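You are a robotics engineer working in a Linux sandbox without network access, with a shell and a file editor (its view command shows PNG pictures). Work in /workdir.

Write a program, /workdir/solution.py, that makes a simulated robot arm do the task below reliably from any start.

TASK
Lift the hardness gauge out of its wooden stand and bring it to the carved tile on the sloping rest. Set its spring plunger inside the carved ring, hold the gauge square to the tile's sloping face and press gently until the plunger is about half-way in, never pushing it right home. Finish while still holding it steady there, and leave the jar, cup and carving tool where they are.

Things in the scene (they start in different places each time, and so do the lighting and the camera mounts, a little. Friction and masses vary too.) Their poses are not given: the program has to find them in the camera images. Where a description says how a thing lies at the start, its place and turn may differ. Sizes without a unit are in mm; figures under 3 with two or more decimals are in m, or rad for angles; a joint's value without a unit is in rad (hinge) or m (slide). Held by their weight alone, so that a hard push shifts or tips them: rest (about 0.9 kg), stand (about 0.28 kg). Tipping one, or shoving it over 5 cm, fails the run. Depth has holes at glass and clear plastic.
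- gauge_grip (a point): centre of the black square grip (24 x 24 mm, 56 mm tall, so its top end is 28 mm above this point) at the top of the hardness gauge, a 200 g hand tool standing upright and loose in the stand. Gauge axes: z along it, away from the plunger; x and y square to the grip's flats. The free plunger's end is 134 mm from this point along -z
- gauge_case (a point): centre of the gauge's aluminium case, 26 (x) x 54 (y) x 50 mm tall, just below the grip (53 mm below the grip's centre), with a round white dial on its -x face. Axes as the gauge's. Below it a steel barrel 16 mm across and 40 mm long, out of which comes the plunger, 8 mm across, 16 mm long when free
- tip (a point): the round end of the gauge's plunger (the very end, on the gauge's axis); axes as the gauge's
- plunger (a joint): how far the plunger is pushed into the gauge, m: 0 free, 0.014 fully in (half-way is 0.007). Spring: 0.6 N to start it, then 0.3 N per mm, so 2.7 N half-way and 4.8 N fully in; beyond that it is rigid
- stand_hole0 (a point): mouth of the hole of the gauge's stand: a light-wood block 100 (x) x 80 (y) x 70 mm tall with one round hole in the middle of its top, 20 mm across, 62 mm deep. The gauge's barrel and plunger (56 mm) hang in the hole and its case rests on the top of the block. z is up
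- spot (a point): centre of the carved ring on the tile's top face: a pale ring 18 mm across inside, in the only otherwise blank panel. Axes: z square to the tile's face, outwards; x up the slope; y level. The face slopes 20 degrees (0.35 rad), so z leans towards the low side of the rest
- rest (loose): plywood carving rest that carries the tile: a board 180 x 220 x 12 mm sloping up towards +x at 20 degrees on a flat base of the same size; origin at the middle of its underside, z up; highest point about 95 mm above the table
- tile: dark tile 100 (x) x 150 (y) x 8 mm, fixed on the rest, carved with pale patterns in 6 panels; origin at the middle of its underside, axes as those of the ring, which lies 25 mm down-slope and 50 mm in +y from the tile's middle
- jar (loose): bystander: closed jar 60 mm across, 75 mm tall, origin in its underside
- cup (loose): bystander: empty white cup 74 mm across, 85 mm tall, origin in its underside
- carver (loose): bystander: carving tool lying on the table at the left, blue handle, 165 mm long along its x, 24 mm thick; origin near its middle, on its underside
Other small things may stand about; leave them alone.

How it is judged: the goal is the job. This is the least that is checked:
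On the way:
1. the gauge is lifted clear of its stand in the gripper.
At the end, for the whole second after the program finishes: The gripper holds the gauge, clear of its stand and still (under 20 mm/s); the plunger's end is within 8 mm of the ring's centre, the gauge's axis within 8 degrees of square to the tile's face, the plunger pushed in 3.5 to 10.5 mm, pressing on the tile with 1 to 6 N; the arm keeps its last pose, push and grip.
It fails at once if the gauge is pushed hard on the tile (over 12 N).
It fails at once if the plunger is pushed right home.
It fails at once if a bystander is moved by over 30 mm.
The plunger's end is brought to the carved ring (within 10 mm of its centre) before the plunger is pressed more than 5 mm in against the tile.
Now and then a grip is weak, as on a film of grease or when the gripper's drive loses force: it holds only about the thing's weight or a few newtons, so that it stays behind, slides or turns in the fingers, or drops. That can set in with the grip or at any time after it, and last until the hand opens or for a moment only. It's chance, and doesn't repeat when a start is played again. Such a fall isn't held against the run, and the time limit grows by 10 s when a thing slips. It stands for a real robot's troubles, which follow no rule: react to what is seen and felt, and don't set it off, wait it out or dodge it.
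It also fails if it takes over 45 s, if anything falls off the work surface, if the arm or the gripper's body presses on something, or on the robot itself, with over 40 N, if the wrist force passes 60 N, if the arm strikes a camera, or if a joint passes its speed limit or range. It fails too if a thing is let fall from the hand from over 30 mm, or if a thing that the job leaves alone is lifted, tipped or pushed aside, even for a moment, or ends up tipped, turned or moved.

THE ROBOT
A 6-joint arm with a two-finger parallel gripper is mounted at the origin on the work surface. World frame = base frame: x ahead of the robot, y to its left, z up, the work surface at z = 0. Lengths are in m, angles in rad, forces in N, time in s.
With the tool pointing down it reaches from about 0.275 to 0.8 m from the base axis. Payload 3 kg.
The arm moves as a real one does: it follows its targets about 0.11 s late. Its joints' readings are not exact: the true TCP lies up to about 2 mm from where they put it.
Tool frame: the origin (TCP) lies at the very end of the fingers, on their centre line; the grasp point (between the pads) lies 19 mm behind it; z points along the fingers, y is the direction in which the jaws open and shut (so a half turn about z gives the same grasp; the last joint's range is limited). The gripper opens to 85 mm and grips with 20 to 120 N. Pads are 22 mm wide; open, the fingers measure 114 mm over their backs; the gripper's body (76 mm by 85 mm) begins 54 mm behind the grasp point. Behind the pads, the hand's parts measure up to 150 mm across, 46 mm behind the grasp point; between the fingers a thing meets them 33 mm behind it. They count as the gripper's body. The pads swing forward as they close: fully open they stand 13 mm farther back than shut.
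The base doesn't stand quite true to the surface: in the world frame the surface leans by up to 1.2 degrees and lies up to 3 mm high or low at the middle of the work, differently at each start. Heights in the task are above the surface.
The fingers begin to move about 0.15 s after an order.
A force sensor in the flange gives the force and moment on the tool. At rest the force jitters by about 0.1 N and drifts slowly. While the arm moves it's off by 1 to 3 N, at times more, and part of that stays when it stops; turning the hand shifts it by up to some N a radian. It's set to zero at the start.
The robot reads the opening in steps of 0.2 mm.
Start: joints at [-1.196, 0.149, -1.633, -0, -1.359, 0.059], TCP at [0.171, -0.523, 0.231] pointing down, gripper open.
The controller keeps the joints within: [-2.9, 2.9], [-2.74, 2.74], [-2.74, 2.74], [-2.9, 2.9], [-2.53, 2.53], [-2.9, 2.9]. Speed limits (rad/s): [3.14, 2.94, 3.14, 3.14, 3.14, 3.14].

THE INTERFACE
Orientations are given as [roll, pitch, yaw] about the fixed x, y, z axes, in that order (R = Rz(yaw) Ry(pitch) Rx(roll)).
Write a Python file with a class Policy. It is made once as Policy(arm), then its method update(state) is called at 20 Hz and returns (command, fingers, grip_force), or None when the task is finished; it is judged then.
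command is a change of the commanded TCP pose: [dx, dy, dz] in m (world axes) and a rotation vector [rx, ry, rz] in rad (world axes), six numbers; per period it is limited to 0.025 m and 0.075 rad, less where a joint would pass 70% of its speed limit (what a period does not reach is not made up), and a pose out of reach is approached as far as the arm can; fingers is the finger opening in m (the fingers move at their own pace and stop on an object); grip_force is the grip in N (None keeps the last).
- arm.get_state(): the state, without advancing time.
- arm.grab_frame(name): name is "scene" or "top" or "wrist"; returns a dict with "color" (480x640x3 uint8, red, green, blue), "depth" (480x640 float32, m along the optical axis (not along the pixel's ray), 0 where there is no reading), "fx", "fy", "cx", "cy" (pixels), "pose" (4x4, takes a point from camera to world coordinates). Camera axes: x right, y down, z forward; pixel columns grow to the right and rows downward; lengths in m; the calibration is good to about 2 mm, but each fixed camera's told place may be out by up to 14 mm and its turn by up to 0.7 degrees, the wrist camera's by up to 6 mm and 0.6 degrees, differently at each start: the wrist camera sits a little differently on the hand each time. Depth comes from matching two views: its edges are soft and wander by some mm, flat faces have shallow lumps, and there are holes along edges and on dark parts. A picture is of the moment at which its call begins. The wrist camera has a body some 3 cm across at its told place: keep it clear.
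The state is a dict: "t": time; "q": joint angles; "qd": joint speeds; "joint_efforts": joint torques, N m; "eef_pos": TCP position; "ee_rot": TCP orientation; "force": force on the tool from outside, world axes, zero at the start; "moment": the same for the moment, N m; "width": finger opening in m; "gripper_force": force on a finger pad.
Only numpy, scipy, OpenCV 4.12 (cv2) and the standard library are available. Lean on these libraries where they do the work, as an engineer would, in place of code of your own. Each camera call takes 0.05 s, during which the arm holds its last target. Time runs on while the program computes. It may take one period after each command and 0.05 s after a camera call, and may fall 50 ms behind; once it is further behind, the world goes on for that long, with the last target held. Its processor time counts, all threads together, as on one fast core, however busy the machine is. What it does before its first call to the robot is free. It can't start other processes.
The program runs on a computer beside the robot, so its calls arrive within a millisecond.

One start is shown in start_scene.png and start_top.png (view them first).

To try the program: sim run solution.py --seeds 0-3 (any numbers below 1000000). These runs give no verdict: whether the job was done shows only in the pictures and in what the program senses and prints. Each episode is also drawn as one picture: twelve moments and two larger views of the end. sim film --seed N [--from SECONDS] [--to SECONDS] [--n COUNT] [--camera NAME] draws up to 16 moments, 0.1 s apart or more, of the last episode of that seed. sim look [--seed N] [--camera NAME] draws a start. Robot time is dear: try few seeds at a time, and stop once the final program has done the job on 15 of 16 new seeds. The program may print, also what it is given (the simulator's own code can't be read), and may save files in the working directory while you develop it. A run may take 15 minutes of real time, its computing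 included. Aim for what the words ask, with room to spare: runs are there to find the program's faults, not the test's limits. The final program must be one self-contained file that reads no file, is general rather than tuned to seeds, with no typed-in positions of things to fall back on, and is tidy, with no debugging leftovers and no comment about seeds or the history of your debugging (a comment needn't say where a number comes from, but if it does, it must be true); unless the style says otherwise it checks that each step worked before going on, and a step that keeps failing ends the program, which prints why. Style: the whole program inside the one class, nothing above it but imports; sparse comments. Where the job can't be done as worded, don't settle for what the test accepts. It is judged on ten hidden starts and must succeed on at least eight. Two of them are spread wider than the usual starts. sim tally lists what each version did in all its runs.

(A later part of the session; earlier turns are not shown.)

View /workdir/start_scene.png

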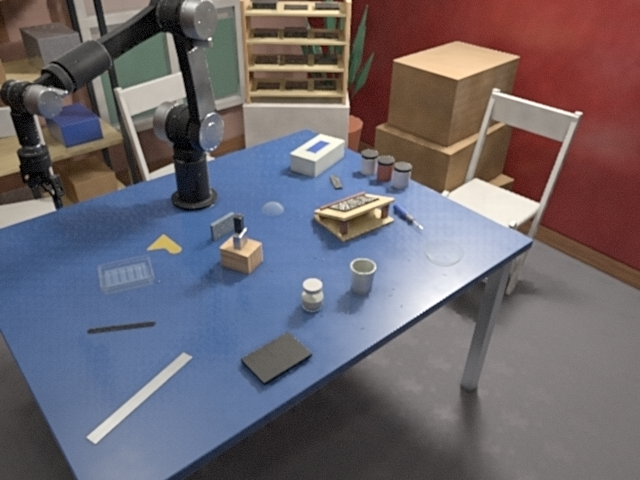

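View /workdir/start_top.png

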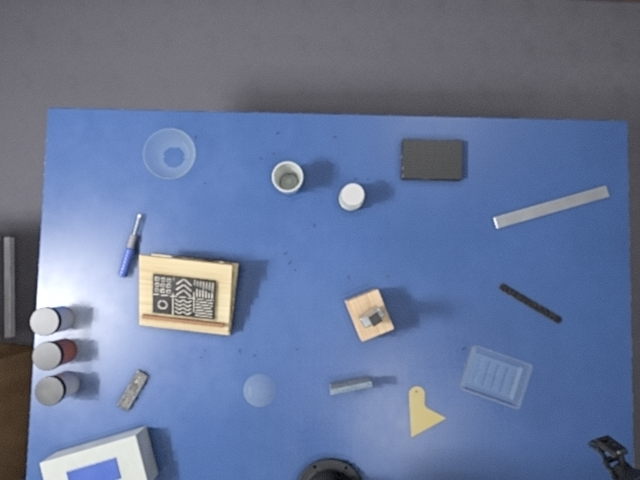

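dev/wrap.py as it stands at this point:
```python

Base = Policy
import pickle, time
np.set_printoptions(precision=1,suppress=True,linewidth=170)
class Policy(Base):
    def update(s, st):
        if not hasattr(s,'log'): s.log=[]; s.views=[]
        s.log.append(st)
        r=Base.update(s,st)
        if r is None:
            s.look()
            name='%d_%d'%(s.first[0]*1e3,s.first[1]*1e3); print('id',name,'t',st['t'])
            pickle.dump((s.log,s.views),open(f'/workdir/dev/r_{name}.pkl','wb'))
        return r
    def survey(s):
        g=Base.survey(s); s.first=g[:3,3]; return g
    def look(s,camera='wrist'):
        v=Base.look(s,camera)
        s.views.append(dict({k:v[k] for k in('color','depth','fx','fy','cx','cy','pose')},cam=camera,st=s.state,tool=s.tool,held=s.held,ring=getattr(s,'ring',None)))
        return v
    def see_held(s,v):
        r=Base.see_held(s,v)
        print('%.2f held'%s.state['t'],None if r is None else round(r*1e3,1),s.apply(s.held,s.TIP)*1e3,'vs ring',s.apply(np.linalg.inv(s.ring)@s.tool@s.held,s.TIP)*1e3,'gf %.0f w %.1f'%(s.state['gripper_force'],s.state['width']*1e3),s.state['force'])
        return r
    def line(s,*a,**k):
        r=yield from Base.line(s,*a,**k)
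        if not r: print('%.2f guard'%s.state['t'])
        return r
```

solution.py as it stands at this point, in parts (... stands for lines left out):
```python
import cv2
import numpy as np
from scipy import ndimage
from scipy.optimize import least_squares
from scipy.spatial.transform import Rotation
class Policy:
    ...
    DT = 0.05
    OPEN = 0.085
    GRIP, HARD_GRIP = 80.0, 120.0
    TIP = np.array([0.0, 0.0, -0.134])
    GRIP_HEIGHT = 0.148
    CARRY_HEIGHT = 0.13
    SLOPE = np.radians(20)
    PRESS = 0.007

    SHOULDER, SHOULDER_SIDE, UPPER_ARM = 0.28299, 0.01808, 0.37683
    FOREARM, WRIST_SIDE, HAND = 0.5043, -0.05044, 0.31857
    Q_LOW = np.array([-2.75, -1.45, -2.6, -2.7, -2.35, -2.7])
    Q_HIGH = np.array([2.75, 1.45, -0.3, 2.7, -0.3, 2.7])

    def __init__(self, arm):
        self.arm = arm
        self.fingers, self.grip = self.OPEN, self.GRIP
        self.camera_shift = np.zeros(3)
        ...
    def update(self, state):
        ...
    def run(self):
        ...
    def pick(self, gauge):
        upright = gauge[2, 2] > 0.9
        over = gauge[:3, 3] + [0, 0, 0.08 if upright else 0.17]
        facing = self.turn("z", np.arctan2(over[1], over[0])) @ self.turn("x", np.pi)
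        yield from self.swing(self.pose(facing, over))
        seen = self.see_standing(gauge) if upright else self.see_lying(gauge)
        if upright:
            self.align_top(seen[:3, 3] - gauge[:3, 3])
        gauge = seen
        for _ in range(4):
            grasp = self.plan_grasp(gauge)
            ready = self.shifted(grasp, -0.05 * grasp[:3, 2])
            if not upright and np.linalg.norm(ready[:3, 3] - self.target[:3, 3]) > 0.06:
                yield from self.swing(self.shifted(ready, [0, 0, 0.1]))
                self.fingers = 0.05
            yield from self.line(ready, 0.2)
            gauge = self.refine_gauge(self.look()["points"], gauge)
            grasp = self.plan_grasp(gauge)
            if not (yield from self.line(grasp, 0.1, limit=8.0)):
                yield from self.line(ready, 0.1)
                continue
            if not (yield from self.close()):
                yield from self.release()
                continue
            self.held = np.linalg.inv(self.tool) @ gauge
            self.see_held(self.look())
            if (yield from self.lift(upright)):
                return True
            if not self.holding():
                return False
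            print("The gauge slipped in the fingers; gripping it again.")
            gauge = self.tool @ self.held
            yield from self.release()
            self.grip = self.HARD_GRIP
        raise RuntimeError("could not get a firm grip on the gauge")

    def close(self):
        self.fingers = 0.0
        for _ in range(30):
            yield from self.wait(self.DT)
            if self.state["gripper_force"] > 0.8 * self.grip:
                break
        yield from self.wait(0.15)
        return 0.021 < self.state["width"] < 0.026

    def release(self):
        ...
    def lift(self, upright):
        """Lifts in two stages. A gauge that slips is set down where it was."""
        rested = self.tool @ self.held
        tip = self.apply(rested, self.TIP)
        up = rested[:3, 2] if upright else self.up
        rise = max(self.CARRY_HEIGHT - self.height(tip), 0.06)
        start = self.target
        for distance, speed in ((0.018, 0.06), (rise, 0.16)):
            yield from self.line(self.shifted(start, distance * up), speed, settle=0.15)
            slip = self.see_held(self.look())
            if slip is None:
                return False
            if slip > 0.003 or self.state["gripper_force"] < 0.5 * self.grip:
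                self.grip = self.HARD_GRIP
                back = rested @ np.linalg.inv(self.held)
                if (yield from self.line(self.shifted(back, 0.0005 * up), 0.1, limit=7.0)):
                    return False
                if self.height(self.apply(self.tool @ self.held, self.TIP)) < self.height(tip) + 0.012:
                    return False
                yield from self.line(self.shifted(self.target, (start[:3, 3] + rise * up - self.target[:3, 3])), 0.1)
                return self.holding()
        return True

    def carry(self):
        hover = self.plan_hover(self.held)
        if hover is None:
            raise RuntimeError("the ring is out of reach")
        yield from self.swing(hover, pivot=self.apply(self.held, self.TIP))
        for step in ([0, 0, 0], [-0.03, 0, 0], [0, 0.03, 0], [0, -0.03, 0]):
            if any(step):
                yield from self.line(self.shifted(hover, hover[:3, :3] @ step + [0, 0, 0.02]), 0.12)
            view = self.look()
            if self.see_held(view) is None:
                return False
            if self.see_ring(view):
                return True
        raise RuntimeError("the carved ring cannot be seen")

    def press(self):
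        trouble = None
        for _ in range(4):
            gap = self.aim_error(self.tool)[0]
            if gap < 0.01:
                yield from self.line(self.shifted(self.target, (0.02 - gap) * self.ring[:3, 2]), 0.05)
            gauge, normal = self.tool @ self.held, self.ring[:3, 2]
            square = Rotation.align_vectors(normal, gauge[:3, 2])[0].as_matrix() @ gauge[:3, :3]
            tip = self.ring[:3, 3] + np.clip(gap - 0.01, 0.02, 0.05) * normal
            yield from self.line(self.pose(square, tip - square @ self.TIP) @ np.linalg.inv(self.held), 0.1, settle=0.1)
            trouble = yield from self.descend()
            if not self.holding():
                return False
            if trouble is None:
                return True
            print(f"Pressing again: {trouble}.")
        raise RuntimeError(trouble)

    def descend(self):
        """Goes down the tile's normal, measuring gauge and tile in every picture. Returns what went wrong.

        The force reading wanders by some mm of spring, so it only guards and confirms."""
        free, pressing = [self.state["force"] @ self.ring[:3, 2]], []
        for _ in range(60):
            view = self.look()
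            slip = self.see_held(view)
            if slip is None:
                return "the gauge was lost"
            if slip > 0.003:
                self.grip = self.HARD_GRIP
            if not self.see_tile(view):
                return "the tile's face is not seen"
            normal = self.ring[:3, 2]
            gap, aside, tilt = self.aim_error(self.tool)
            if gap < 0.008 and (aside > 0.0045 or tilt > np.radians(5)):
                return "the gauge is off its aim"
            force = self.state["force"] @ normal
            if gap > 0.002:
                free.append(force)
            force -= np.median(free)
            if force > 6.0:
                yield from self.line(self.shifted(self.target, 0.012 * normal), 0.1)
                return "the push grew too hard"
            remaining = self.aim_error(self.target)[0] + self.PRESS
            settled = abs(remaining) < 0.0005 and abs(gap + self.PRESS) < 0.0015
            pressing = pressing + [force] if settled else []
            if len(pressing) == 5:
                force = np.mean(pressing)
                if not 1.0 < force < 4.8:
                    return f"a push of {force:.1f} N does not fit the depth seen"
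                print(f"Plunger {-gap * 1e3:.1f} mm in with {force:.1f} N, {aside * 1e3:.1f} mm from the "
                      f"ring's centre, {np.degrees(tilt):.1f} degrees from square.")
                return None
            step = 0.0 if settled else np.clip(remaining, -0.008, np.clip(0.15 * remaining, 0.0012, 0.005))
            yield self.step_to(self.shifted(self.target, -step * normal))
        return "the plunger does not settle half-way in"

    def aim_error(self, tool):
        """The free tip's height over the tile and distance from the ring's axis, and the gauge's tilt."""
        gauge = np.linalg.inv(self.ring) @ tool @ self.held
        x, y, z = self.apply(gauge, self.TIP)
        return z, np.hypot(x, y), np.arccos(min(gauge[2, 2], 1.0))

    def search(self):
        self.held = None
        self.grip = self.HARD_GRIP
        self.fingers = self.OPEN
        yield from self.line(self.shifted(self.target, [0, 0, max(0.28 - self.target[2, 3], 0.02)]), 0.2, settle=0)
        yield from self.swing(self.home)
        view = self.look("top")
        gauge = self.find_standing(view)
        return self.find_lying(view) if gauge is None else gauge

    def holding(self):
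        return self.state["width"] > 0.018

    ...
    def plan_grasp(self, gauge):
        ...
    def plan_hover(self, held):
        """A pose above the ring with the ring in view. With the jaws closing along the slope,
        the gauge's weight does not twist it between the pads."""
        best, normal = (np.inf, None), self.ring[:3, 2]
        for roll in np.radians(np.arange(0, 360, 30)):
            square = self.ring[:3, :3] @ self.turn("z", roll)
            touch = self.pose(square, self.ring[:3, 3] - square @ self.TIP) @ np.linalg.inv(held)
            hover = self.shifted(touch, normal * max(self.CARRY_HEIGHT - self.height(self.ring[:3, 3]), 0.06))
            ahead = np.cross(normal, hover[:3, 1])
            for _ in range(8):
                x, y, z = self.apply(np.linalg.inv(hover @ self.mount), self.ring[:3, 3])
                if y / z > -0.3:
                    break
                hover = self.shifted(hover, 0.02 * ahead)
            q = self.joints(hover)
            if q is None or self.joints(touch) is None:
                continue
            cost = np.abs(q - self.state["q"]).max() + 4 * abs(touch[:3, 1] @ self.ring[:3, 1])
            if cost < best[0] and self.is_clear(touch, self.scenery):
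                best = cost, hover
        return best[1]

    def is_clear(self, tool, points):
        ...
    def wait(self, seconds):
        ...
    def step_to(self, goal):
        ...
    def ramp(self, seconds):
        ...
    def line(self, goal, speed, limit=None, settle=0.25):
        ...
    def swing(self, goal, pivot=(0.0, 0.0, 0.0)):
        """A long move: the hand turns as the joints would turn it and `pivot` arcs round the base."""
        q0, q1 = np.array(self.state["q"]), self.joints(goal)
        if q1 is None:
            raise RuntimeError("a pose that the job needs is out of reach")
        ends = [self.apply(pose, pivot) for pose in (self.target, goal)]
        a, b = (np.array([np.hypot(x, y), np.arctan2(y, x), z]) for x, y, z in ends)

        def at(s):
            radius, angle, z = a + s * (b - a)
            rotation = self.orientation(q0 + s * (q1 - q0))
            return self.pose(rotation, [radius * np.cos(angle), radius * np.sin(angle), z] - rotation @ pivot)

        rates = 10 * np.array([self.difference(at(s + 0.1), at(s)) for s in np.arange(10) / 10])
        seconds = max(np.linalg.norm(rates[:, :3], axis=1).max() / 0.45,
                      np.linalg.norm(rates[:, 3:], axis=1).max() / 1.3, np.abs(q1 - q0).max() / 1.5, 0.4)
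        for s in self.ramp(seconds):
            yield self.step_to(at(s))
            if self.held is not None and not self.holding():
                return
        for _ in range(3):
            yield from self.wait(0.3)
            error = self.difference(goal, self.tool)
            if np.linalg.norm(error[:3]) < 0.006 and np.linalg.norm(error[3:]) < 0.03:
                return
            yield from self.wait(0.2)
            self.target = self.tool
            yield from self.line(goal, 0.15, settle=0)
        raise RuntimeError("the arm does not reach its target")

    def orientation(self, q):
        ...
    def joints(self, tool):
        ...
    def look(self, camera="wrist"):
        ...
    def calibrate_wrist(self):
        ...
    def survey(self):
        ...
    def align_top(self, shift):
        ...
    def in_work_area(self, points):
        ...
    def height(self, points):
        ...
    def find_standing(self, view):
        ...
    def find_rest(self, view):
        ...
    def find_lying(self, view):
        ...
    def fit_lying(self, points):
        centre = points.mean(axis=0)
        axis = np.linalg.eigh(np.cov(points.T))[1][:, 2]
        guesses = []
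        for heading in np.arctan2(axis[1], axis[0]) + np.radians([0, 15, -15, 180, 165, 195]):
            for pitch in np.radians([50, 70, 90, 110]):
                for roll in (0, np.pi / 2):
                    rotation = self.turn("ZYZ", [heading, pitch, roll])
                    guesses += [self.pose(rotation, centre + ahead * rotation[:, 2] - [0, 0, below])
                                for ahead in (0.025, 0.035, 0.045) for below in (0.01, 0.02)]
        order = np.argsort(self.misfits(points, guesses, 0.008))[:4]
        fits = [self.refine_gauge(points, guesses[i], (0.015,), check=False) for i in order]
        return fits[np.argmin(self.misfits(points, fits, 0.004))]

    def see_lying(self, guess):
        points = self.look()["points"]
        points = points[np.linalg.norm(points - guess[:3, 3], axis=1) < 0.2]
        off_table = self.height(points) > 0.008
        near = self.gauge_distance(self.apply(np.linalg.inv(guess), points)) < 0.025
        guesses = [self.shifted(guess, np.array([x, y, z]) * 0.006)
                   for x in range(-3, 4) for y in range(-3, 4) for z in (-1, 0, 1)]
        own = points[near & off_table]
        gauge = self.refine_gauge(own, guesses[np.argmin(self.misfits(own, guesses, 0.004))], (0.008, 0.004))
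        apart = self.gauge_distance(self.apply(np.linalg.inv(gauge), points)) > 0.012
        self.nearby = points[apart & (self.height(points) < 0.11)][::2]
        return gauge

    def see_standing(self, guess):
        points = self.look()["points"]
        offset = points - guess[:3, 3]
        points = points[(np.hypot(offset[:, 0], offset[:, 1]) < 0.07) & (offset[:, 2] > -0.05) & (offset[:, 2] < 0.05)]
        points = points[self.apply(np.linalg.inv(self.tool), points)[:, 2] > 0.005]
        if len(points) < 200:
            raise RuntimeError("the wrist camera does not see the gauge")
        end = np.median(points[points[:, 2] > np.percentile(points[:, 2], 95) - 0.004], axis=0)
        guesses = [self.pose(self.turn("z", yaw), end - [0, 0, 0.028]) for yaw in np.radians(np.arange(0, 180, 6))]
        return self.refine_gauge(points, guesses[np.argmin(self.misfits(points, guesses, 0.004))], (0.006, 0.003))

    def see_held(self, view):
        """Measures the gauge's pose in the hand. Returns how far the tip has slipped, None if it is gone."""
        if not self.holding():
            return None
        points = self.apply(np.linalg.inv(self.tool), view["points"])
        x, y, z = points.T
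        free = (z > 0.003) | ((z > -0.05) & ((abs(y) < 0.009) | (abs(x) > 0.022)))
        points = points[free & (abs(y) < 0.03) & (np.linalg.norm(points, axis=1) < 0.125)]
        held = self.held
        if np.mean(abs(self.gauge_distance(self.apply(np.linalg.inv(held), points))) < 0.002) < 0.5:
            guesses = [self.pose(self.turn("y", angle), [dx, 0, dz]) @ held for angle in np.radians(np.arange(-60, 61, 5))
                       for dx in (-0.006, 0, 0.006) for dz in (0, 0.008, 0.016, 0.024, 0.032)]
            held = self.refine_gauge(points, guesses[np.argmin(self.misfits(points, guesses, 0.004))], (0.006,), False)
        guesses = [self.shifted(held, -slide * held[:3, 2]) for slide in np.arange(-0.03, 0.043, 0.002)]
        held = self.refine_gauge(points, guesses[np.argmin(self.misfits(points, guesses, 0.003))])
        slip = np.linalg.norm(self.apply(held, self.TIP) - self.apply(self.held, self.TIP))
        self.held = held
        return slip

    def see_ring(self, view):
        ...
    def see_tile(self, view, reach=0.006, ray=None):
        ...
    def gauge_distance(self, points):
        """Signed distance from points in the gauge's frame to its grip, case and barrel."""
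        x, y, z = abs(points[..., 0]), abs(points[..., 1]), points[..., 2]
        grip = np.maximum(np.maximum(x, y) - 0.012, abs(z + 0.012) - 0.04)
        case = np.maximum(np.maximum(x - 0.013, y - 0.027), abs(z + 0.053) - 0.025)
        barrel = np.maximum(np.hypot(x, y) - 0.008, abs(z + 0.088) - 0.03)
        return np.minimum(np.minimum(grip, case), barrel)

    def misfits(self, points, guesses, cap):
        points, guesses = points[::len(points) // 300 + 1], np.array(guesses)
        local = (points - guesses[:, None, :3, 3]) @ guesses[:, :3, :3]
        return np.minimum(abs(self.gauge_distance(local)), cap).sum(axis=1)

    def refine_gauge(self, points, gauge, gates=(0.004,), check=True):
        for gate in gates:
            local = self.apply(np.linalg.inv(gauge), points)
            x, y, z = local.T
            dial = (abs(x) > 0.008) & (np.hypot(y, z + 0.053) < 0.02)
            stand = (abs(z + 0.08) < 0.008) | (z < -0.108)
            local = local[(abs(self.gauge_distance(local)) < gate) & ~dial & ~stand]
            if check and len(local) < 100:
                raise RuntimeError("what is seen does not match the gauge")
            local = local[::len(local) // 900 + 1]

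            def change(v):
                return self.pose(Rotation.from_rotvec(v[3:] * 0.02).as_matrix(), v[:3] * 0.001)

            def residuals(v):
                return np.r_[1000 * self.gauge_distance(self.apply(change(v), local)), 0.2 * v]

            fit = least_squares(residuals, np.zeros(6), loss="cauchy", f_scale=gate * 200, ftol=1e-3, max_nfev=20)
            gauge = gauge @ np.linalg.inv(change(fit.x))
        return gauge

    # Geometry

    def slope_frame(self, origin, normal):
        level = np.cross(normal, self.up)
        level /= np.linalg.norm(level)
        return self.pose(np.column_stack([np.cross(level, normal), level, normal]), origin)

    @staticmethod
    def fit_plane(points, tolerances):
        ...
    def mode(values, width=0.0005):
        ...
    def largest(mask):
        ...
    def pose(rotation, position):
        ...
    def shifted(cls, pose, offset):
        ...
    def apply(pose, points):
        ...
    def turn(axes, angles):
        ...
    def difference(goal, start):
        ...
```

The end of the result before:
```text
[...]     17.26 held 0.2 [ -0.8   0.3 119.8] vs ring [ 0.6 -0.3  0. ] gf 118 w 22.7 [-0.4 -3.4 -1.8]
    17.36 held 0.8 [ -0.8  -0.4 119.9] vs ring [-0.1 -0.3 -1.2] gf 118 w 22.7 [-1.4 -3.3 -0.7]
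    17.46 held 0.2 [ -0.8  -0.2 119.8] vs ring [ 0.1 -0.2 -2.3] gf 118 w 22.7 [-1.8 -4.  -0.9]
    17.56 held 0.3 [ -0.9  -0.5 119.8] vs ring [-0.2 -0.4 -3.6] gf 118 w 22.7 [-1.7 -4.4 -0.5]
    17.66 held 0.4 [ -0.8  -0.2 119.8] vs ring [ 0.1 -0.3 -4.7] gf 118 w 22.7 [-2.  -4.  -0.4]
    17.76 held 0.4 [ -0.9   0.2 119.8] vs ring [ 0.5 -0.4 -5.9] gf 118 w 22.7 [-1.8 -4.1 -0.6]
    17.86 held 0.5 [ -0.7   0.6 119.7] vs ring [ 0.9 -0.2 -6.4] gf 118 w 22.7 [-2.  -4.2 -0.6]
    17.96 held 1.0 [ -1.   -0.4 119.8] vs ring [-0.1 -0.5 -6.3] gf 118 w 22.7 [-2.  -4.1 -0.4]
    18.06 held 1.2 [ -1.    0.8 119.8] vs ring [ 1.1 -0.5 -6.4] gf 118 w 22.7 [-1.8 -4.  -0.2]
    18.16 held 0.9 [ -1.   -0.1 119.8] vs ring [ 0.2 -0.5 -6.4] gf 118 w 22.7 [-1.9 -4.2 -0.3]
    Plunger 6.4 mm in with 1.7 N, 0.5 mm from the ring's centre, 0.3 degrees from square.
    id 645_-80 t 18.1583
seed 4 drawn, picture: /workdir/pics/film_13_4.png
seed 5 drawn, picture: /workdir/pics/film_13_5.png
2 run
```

```bash
cd /workdir; sed -i 's/if not 1.0 < force < 4.8/if not 0.8 < force < 4.8/' solution.py; python3 - <<'E'
s=open('dev/wrap.py').read()
s=s.replace("            s.look()\n","            s.desc=False; s.look()\n").replace("(s.log,s.views)","(s.log,s.views[-14:])")
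s=s.replace("        s.views.append(","        if not getattr(s,'desc',0): s.views.append(")
s=s.replace("        print('%.2f held'","        if not getattr(s,'desc',0) or r is None or r>.002: print('%.2f held'")
s+='''    def descend(s):
        s.desc=True; r=yield from Base.descend(s); s.desc=False; return r
    def plan_grasp(s,g):
        r=Base.plan_grasp(s,g)
        if g[2,2]<.9: print('%.2f grasp'%s.state['t'],g[:3,3]*1e3,g[:3,2]*100,'tool z',r[:3,2]*100,'q',s.joints(r))
        return r
'''
open('dev/wrap.py','w').write(s)
open('dev/drop.py','w').write('''
W=Policy
class Policy(W):
    def carry(s):
        if not hasattr(s,'td'): s.td=s.state['t']+0.3+(s.first[0]*1e4%10)/10*1.5
        return (yield from W.carry(s))
    def update(s,st):
        r=W.update(s,st)
        if r is not None and hasattr(s,'td') and s.td<st['t']<s.td+.45: r=(r[0],0.03,r[2])
        return r
''')
E
cat solution.py dev/wrap.py dev/drop.py > dev/td.py; sim run dev/td.py --seeds 6-8
```

```text
seed 6: ran (42.88 s, 0.07 s of it while the program computed)
  peaks (forces smoothed over 0.04 s; joint_speed as a share of its limit): {'wrist_N': 11.74, 'joint_speed': 0.34}
  printed:
    7.92 held 0.7 [ -0.7  -0.2 119.2] vs ring [  0.6 305.9 -52.8] gf 78 w 23.2 [-2.6 -1.   3.4]
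    8.62 held 0.3 [ -0.8  -0.5 119.2] vs ring [  5.7 306.1 -36.6] gf 79 w 23.2 [-3.5 -0.2 -1.8]
    9.82 held 0.1 [ -0.9  -0.5 119.2] vs ring [ 39.5 306.7  55.9] gf 79 w 23.2 [-3.1 -0.4 -2.6]
    11.28 held None [ -0.9  -0.5 119.2] vs ring [15.4 37.  63.8] gf 0 w 16.7 [-0.7 -1.6  1.6]
    The gauge is out of the hand; looking for it.
    17.27 grasp [367.4  59.   17.9] [-99.9  -2.5   1.9] tool z [ 24.    1.5 -97.1] q [ 0.3 -0.2 -2.5 -0.1 -0.6  0.3]
    19.32 grasp [366.9  58.9  18.3] [-100.    -2.1    2. ] tool z [ 23.9   1.7 -97.1] q [ 0.3 -0.2 -2.5 -0.1 -0.6  0.3]
    20.98 held 1.0 [130.6   0.5  29.5] vs ring [-28.  127.7 -45.6] gf 119 w 21.2 [-4.1 -0.9 -0.3]
    21.68 held 3.4 [133.6  -0.7  30.6] vs ring [-17.7 129.4 -29. ] gf 118 w 21.2 [-2.6 -0.7 -2.7]
    The gauge slipped in the fingers; gripping it again.
    22.88 grasp [368.9  60.7  21.3] [-100.     0.9    1.7] tool z [ 24.3   0.4 -97. ] q [ 0.3 -0.2 -2.5 -0.1 -0.6  0.4]
    23.57 grasp [366.7  62.3  18.4] [-100.     1.5    2. ] tool z [ 24.    0.6 -97.1] q [ 0.3 -0.2 -2.5 -0.1 -0.6  0.4]
    25.27 held 2.2 [126.8   0.2  29.1] vs ring [-30.  126.7 -43.8] gf 119 w 21.2 [-6.6 -0.7 11.5]
    25.98 held 4.1 [130.1  -0.1  31.6] vs ring [-23.2 126.3 -30.9] gf 118 w 21.2 [-4.1 -1.4 -2.3]
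    The gauge slipped in the fingers; gripping it again.
    27.18 grasp [365.6  62.6  20. ] [-100.     2.7    0.8] tool z [ 25.1  -0.  -96.8] q [ 0.3 -0.3 -2.5 -0.1 -0.6  0.5]
    27.82 grasp [364.3  64.1  18.4] [-99.9   3.3   2. ] tool z [ 24.    0.3 -97.1] q [ 0.3 -0.2 -2.5 -0.1 -0.6  0.5]
    29.52 held 1.5 [127.9   0.2  29.6] vs ring [-32.  125.7 -43.9] gf 118 w 21.2 [-4.7 -1.3  2.5]
    30.23 held 3.4 [130.9  -0.2  31.1] vs ring [-22.8 126.2 -28.6] gf 118 w 21.2 [-3.9 -1.1 -2.8]
    The gauge slipped in the fingers; gripping it again.
    31.43 grasp [363.6  65.1  20.3] [-99.9   5.    1.7] tool z [ 24.2  -0.5 -97. ] q [ 0.3 -0.3 -2.5 -0.1 -0.6  0.5]
    32.08 grasp [362.5  66.9  18.5] [-99.9   5.1   2. ] tool z [ 24.   -0.1 -97.1] q [ 0.3 -0.2 -2.5 -0.1 -0.6  0.5]
    33.77 held 0.6 [129.4   0.1  29.7] vs ring [-32.7 125.8 -43.6] gf 119 w 21.2 [-5.  -1.2  4.8]
    34.48 held 1.9 [131.   -0.2  30.7] vs ring [-24.4 126.2 -27.5] gf 118 w 21.2 [-3.   0.1 -2.7]
    35.67 held 0.5 [131.4  -0.1  30.9] vs ring [  9.7 125.8  66.2] gf 118 w 21.2 [-3.1 -1.4 -3.3]
    38.52 held 0.7 [131.6  -0.7  30.5] vs ring [  0.3 160.3  66.6] gf 118 w 21.2 [-5.  -4.6  0.7]
    39.48 held 0.3 [131.8  -0.5  30.7] vs ring [  7.4 152.8 116.5] gf 118 w 21.2 [-4.8 -3.7  0.1]
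    40.38 held 0.2 [131.7  -0.4  30.5] vs ring [ 37.3 159.5  87.7] gf 118 w 21.2 [-5.2 -3.5  0.4]
    41.48 held 0.2 [131.6  -0.6  30.5] vs ring [-21.4 161.5  87.3] gf 118 w 21.2 [-4.2 -4.3  0.3]
    Stopped at 41.5 s: the carved ring cannot be seen
    id 552_227 t 41.475
seed 7: ran (17.82 s, 0.07 s of it while the program computed)
  peaks (forces smoothed over 0.04 s; joint_speed as a share of its limit): {'wrist_N': 7.62, 'joint_speed': 0.28}
  printed:
    6.17 held 1.6 [  0.9   0.6 119.6] vs ring [ 201.  -309.  -125.8] gf 79 w 23.2 [-3.3  0.3  7.9]
    6.87 held 1.1 [  0.9  -0.5 119.6] vs ring [ 205.  -307.8 -110.7] gf 78 w 23.2 [-3.1  1.1 -1.4]
    8.07 held 0.8 [  0.7   0.2 119.7] vs ring [ 241.2 -306.2  -17.2] gf 78 w 23.2 [-1.9  0.3 -2.4]
    9.17 held None [  0.7   0.2 119.7] vs ring [ 126.6 -106.7   23.5] gf 0 w 16.7 [-1.6 -0.1 -1.9]
    The gauge is out of the hand; looking for it.
    Stopped at 16.4 s: there is no clear, reachable grip on the gauge
    id 638_-131 t 16.4167
seed 8: ran (12.72 s, 0.07 s of it while the program computed)
  peaks (forces smoothed over 0.04 s; joint_speed as a share of its limit): {'wrist_N': 9.35, 'joint_speed': 0.29}
  printed:
    7.42 held 0.3 [ -0.3  -0.3 119.6] vs ring [114.2 369.  -93.9] gf 80 w 23.2 [3.6 0.4 8.5]
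    8.12 held 0.8 [ -0.2   0.6 119.7] vs ring [118.3 368.1 -78.5] gf 78 w 23.2 [ 2.6 -0.5 -1.8]
    9.32 held 0.2 [ -0.3   0.7 119.7] vs ring [153.5 368.3  15.1] gf 78 w 23.2 [ 3.5  0.4 -2.5]
    Stopped at 11.3 s: what is seen does not match the gauge
    id 537_211 t 11.3167
seed 6 drawn, picture: /workdir/pics/film_16_6.png
seed 7 drawn, picture: /workdir/pics/film_16_7.png
seed 8 drawn, picture: /workdir/pics/film_16_8.png
3 run
```

View /workdir/pics/film_16_6.png

View /workdir/pics/film_16_7.png

View /workdir/pics/film_16_8.png

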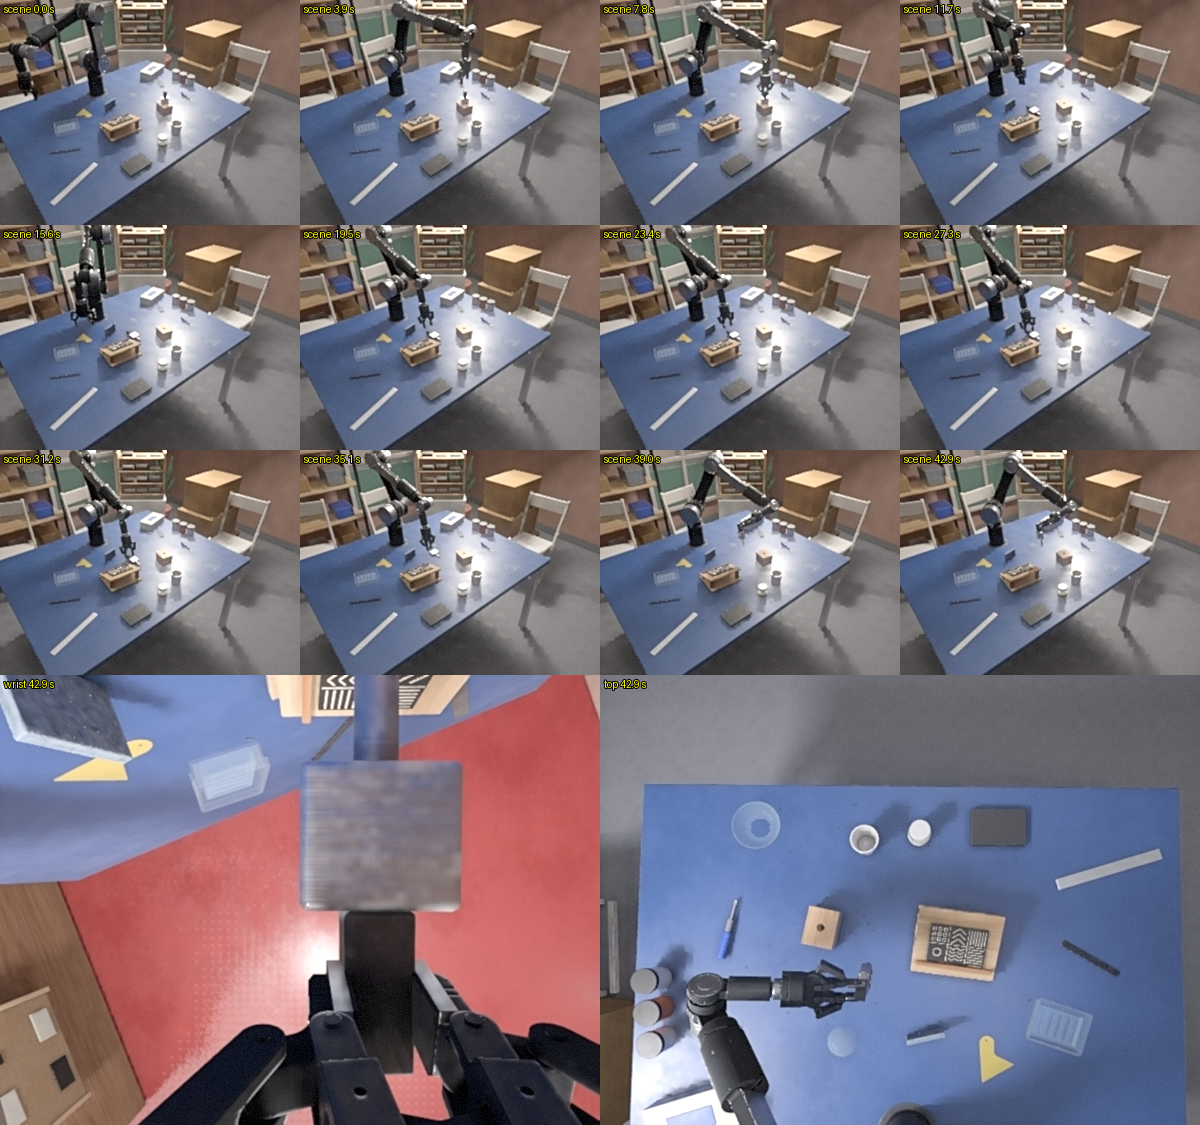

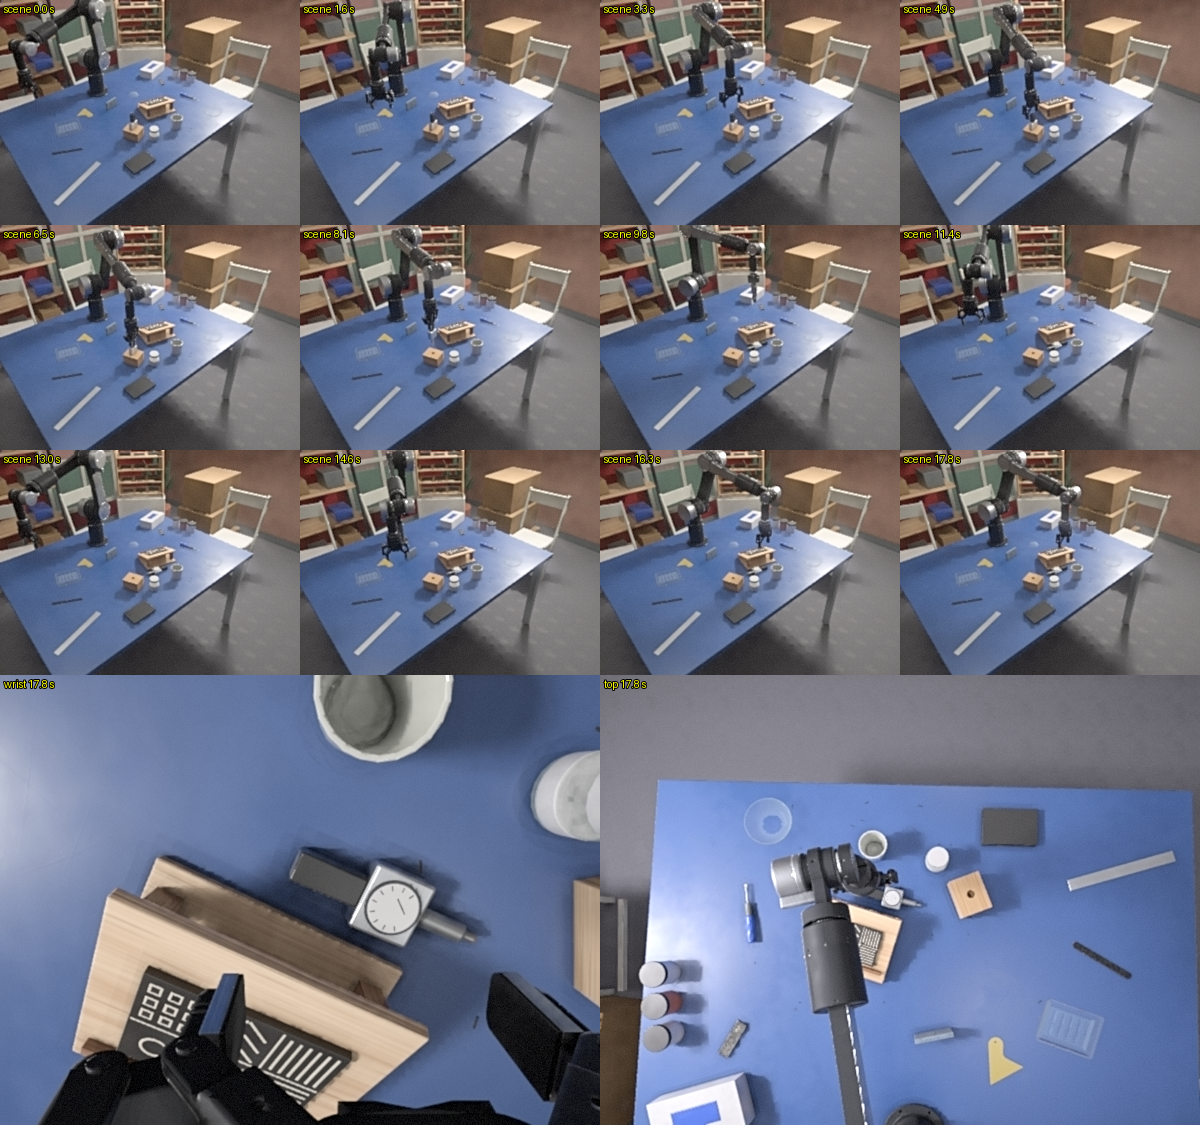

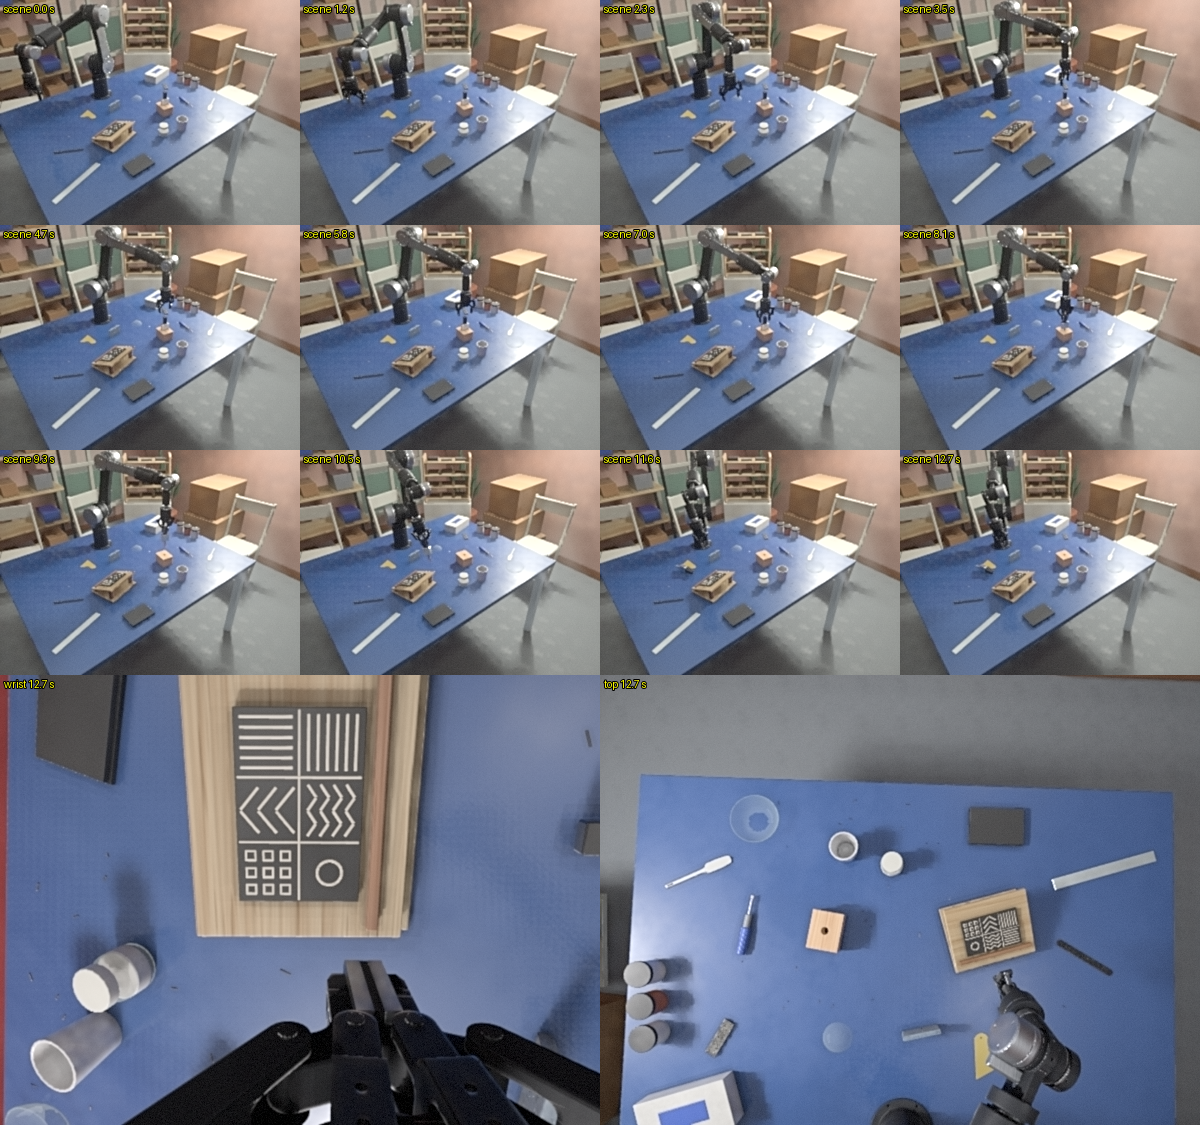

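```bash
cd /workdir; python3 - <<'E'
s=open('solution.py').read()
def rep(a,b):
    global s
    assert s.count(a)==1,a
    s=s.replace(a,b)
a=s.index('    def carry(self):'); b=s.index('    def press(self):')
s=s[:a]+'''    def carry(self):
        """Brings the gauge over the ring. A slanting grip hides the ring from there, so it looks on the way."""
        tip = self.apply(self.held, self.TIP)
        slanting = self.held[2, 2] > -0.9
        if slanting:
            facing = self.facing_down(self.ring[:3, 3])
            lookout = self.pose(facing, self.ring[:3, 3] - facing @ self.apply(self.mount, [-0.1, -0.03, 0.33]))
        else:
            lookout = self.plan_hover(self.held)
        yield from self.swing(lookout, tip)
        for attempt, step in enumerate(([0, 0, 0], [-0.03, 0, 0], [0, 0.03, 0], [0, -0.03, 0])):
            if attempt:
                yield from self.line(self.shifted(lookout, lookout[:3, :3] @ step + [0, 0, 0.02]), 0.12)
            view = self.look()
            if self.see_held(view) is None:
                return False
            if self.see_ring(view):
                if slanting:
                    yield from self.swing(self.plan_hover(self.held), tip)
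                return self.see_held(self.look() if slanting else view) is not None
        raise RuntimeError("the carved ring cannot be seen")

'''+s[b:]
rep('''        facing = self.turn("z", np.arctan2(over[1], over[0])) @ self.turn("x", np.pi)
        yield from self.swing(self.pose(facing, over))
''','''        yield from self.swing(self.pose(self.facing_down(over), over))
''')
rep('''    def slope_frame(''','''    def facing_down(self, place):
        return self.turn("ZX", [np.arctan2(place[1], place[0]), np.pi])

    def slope_frame(''')
rep('''            ahead = np.cross(normal, hover[:3, 1])
            for _ in range(8):
                x, y, z = self.apply(np.linalg.inv(hover @ self.mount), self.ring[:3, 3])
                if y / z > -0.3:
                    break
                hover = self.shifted(hover, 0.02 * ahead)
''','')
rep('''A pose above the ring with the ring in view. With the jaws closing along the slope,
        the gauge's weight does not twist it between the pads.''','''A pose above the ring, None if there is none. With the jaws closing along the slope,
        the gauge's weight does not twist it between the pads.''')
rep('''        q0, q1 = np.array(self.state["q"]), self.joints(goal)
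''','''        q0, q1 = np.array(self.state["q"]), None if goal is None else self.joints(goal)
''')
rep('''            if not self.see_tile(view):
                return "the tile's face is not seen"
''','''            if self.state["gripper_force"] < 0.5 * self.grip:
                self.grip = self.HARD_GRIP
            self.see_tile(view)
''')
rep('''            if slip > 0.003:
                self.grip = self.HARD_GRIP
            if self.state["gripper_force"] < 0.5 * self.grip:
''','''            if slip > 0.003 or self.grip_is_weak():
''')
rep('''if slip > 0.003 or self.state["gripper_force"] < 0.5 * self.grip:''','''if slip > (0.003 if upright else 0.008) or self.grip_is_weak():''')
rep('''        return self.state["width"] > 0.018
''','''        return self.held is not None and self.state["width"] > 0.017

    def grip_is_weak(self):
        return self.state["gripper_force"] < 0.5 * self.GRIP
''')
rep("0.021 < self.state","0.019 < self.state")
rep('''    def search(self):
        self.held = None
''','''    def search(self):
        self.held = None
        yield from self.wait(0.4)
        if self.state["width"] > 0.017 and self.state["gripper_force"] > 1.0:
            raise RuntimeError("something is still in the hand, but it is not seen as the gauge")
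''')
rep('''        held = self.refine_gauge(points, guesses[np.argmin(self.misfits(points, guesses, 0.003))])
        slip =''','''        held = self.refine_gauge(points, guesses[np.argmin(self.misfits(points, guesses, 0.003))])
        if self.support(points, held) < 300:
            self.held = None
            return None
        slip =''')
rep('''        held = self.held
        if np.mean(abs(self.gauge_distance(self.apply(np.linalg.inv(held), points))) < 0.002) < 0.5:
''','''        held = self.held
        if self.support(points, held) < 0.5 * len(points):
''')
rep("(0.006,), False)","(0.006,))")
rep("(0.015,), check=False)","(0.015,))")
rep("gates=(0.004,), check=True)","gates=(0.004,))")
rep('''            if check and len(local) < 100:
                raise RuntimeError("what is seen does not match the gauge")
''','')
rep('''    def misfits(''','''    def support(self, points, gauge):
        return np.count_nonzero(abs(self.gauge_distance(self.apply(np.linalg.inv(gauge), points))) < 0.002)

    def misfits(''')
rep('''            gauge = self.refine_gauge(self.look()["points"], gauge)
''','''            points = self.look()["points"]
            gauge = self.refine_gauge(points, gauge, (0.005, 0.003))
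            if self.support(points, gauge) < 300:
                raise RuntimeError("the gauge is not seen in front of the fingers")
''')
rep('''            self.see_held(self.look())
            if (yield from self.lift(upright)):
''','''            if self.see_held(self.look()) is not None and (yield from self.lift(upright)):
''')
rep("-1.45, -2.6, -2.7","-1.45, -2.68, -2.7")
rep('''self.shifted(self.target, (start[:3, 3] + rise * up - self.target[:3, 3]))''','''self.shifted(start, rise * up)''')
rep('''            if self.held is not None and not self.holding():
                return
''','''            if self.held is not None and not self.holding():
                return
''')
open('solution.py','w').write(s)
s=open('dev/wrap.py').read()
s=s.replace("        if not getattr(s,'desc',0) or r is None or r>.002:","        if r is None: print('%.2f lost'%s.state['t'])\n        elif not getattr(s,'desc',0) or r>.002:")
open('dev/wrap.py','w').write(s)
E
cat solution.py dev/wrap.py dev/drop.py > dev/td.py; sim run dev/td.py --seeds 6,8,9
```

```text
seed 6: stopped at 45.00 s: out of time (45.0 s, 0.05 s of it while the program computed)
  peaks (forces smoothed over 0.04 s; joint_speed as a share of its limit): {'wrist_N': 15.3, 'joint_speed': 0.38}
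  printed:
    7.90 held 0.7 [ -0.6   0.5 119.3] vs ring [  0.7 305.7 -52.8] gf 80 w 23.2 [-2.9 -0.2 11.6]
    8.60 held 0.2 [ -0.6   0.6 119.3] vs ring [  5.2 305.1 -37.8] gf 78 w 23.2 [-3.9  0.1 -1.7]
    9.80 held 0.6 [ -0.5  -0.  119.3] vs ring [ 40.8 305.3  55.3] gf 78 w 23.2 [-3.  -0.3 -2.5]
    11.25 lost
    The gauge is out of the hand; looking for it.
    17.20 grasp [343.  -38.2  18. ] [-85.1 -52.6   1.1] tool z [  -1.6    0.5 -100. ] q [-0.  -0.1 -2.4  0.  -0.9 -0.6]
    19.45 grasp [342.4 -39.6  18.5] [-85.  -52.7   1.2] tool z [  -2.3    1.4 -100. ] q [-0.  -0.1 -2.4  0.  -0.9 -0.6]
    21.10 held 2.3 [137.3   1.4  -8.9] vs ring [-65.1  90.2 -30.4] gf 119 w 21.4 [-7.  -3.7 15.4]
    21.80 held 3.1 [139.4  -0.3  -7.3] vs ring [-60.7  92.9 -15.8] gf 118 w 21.4 [-4.7 -2.3 -2.5]
    23.00 held 1.3 [138.1  -0.5  -7.4] vs ring [-25.9  92.2  78.6] gf 118 w 21.4 [-5.  -2.6 -1.7]
    24.30 held 1.0 [139.2  -0.4  -7.2] vs ring [ 187.9 -124.6  136.8] gf 118 w 21.4 [-3.3 -0.7 -2.2]
    27.10 held 0.3 [139.3  -0.4  -7.5] vs ring [ 0.9  0.4 70. ] gf 118 w 21.4 [-4.7 -4.   1. ]
    30.70 held 2.0 [139.5  -0.1  -7.7] vs ring [ 0.6  0.1 -7.3] gf 118 w 21.4 [-5.3 -3.5  4.1]
    Pressing again: the plunger does not settle half-way in.
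    38.90 held 2.0 [139.6  -0.   -7.6] vs ring [ 0.7 -0.1 -7.3] gf 118 w 21.4 [-4.2 -4.3  2.9]
    Pressing again: the plunger does not settle half-way in.
    42.75 held 2.0 [138.   -0.3  -7.8] vs ring [-0.1  0.1 21.3] gf 118 w 21.4 [-3.6 -3.5  0.7]
seed 8: ran (16.95 s, 0.05 s of it while the program computed)
  peaks (forces smoothed over 0.04 s; joint_speed as a share of its limit): {'wrist_N': 10.47, 'joint_speed': 0.28}
  printed:
    7.45 held 1.3 [ -0.5   1.1 119.6] vs ring [113.7 368.1 -93.7] gf 80 w 23.2 [ 4.5 -0.9 10.2]
    8.15 held 0.2 [ -0.3   1.2 119.6] vs ring [118.4 367.9 -78.5] gf 78 w 23.2 [ 3.5 -0.7 -2.2]
    9.35 held 0.7 [ -0.4   0.5 119.6] vs ring [154.2 369.   14.8] gf 78 w 23.2 [ 3.4  1.  -2.7]
    11.35 lost
    The gauge is out of the hand; looking for it.
    Stopped at 15.6 s: there is no clear, reachable grip on the gauge
    id 537_211 t 15.55
seed 9: ran (18.61 s, 0.06 s of it while the program computed)
  peaks (forces smoothed over 0.04 s; joint_speed as a share of its limit): {'wrist_N': 7.46, 'joint_speed': 0.26}
  printed:
    6.01 held 1.4 [ -1.1   0.8 119.6] vs ring [ -47.1 -434.5  -36. ] gf 79 w 23.2 [-1.5  3.5  6.5]
    6.71 held 0.7 [ -1.    0.1 119.6] vs ring [ -42.5 -433.6  -20.7] gf 78 w 23.2 [-2.   2.5 -4. ]
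    7.91 held 0.8 [ -0.9   0.9 119.6] vs ring [  -8.  -435.6   73.2] gf 78 w 23.2 [-1.9  2.2 -4.5]
    9.41 lost
    The gauge is out of the hand; looking for it.
    Stopped at 17.2 s: there is no clear, reachable grip on the gauge
    id 586_-110 t 17.2083
seed 6 drawn, picture: /workdir/pics/film_19_6.png
seed 8 drawn, picture: /workdir/pics/film_19_8.png
seed 9 drawn, picture: /workdir/pics/film_19_9.png
3 run
```

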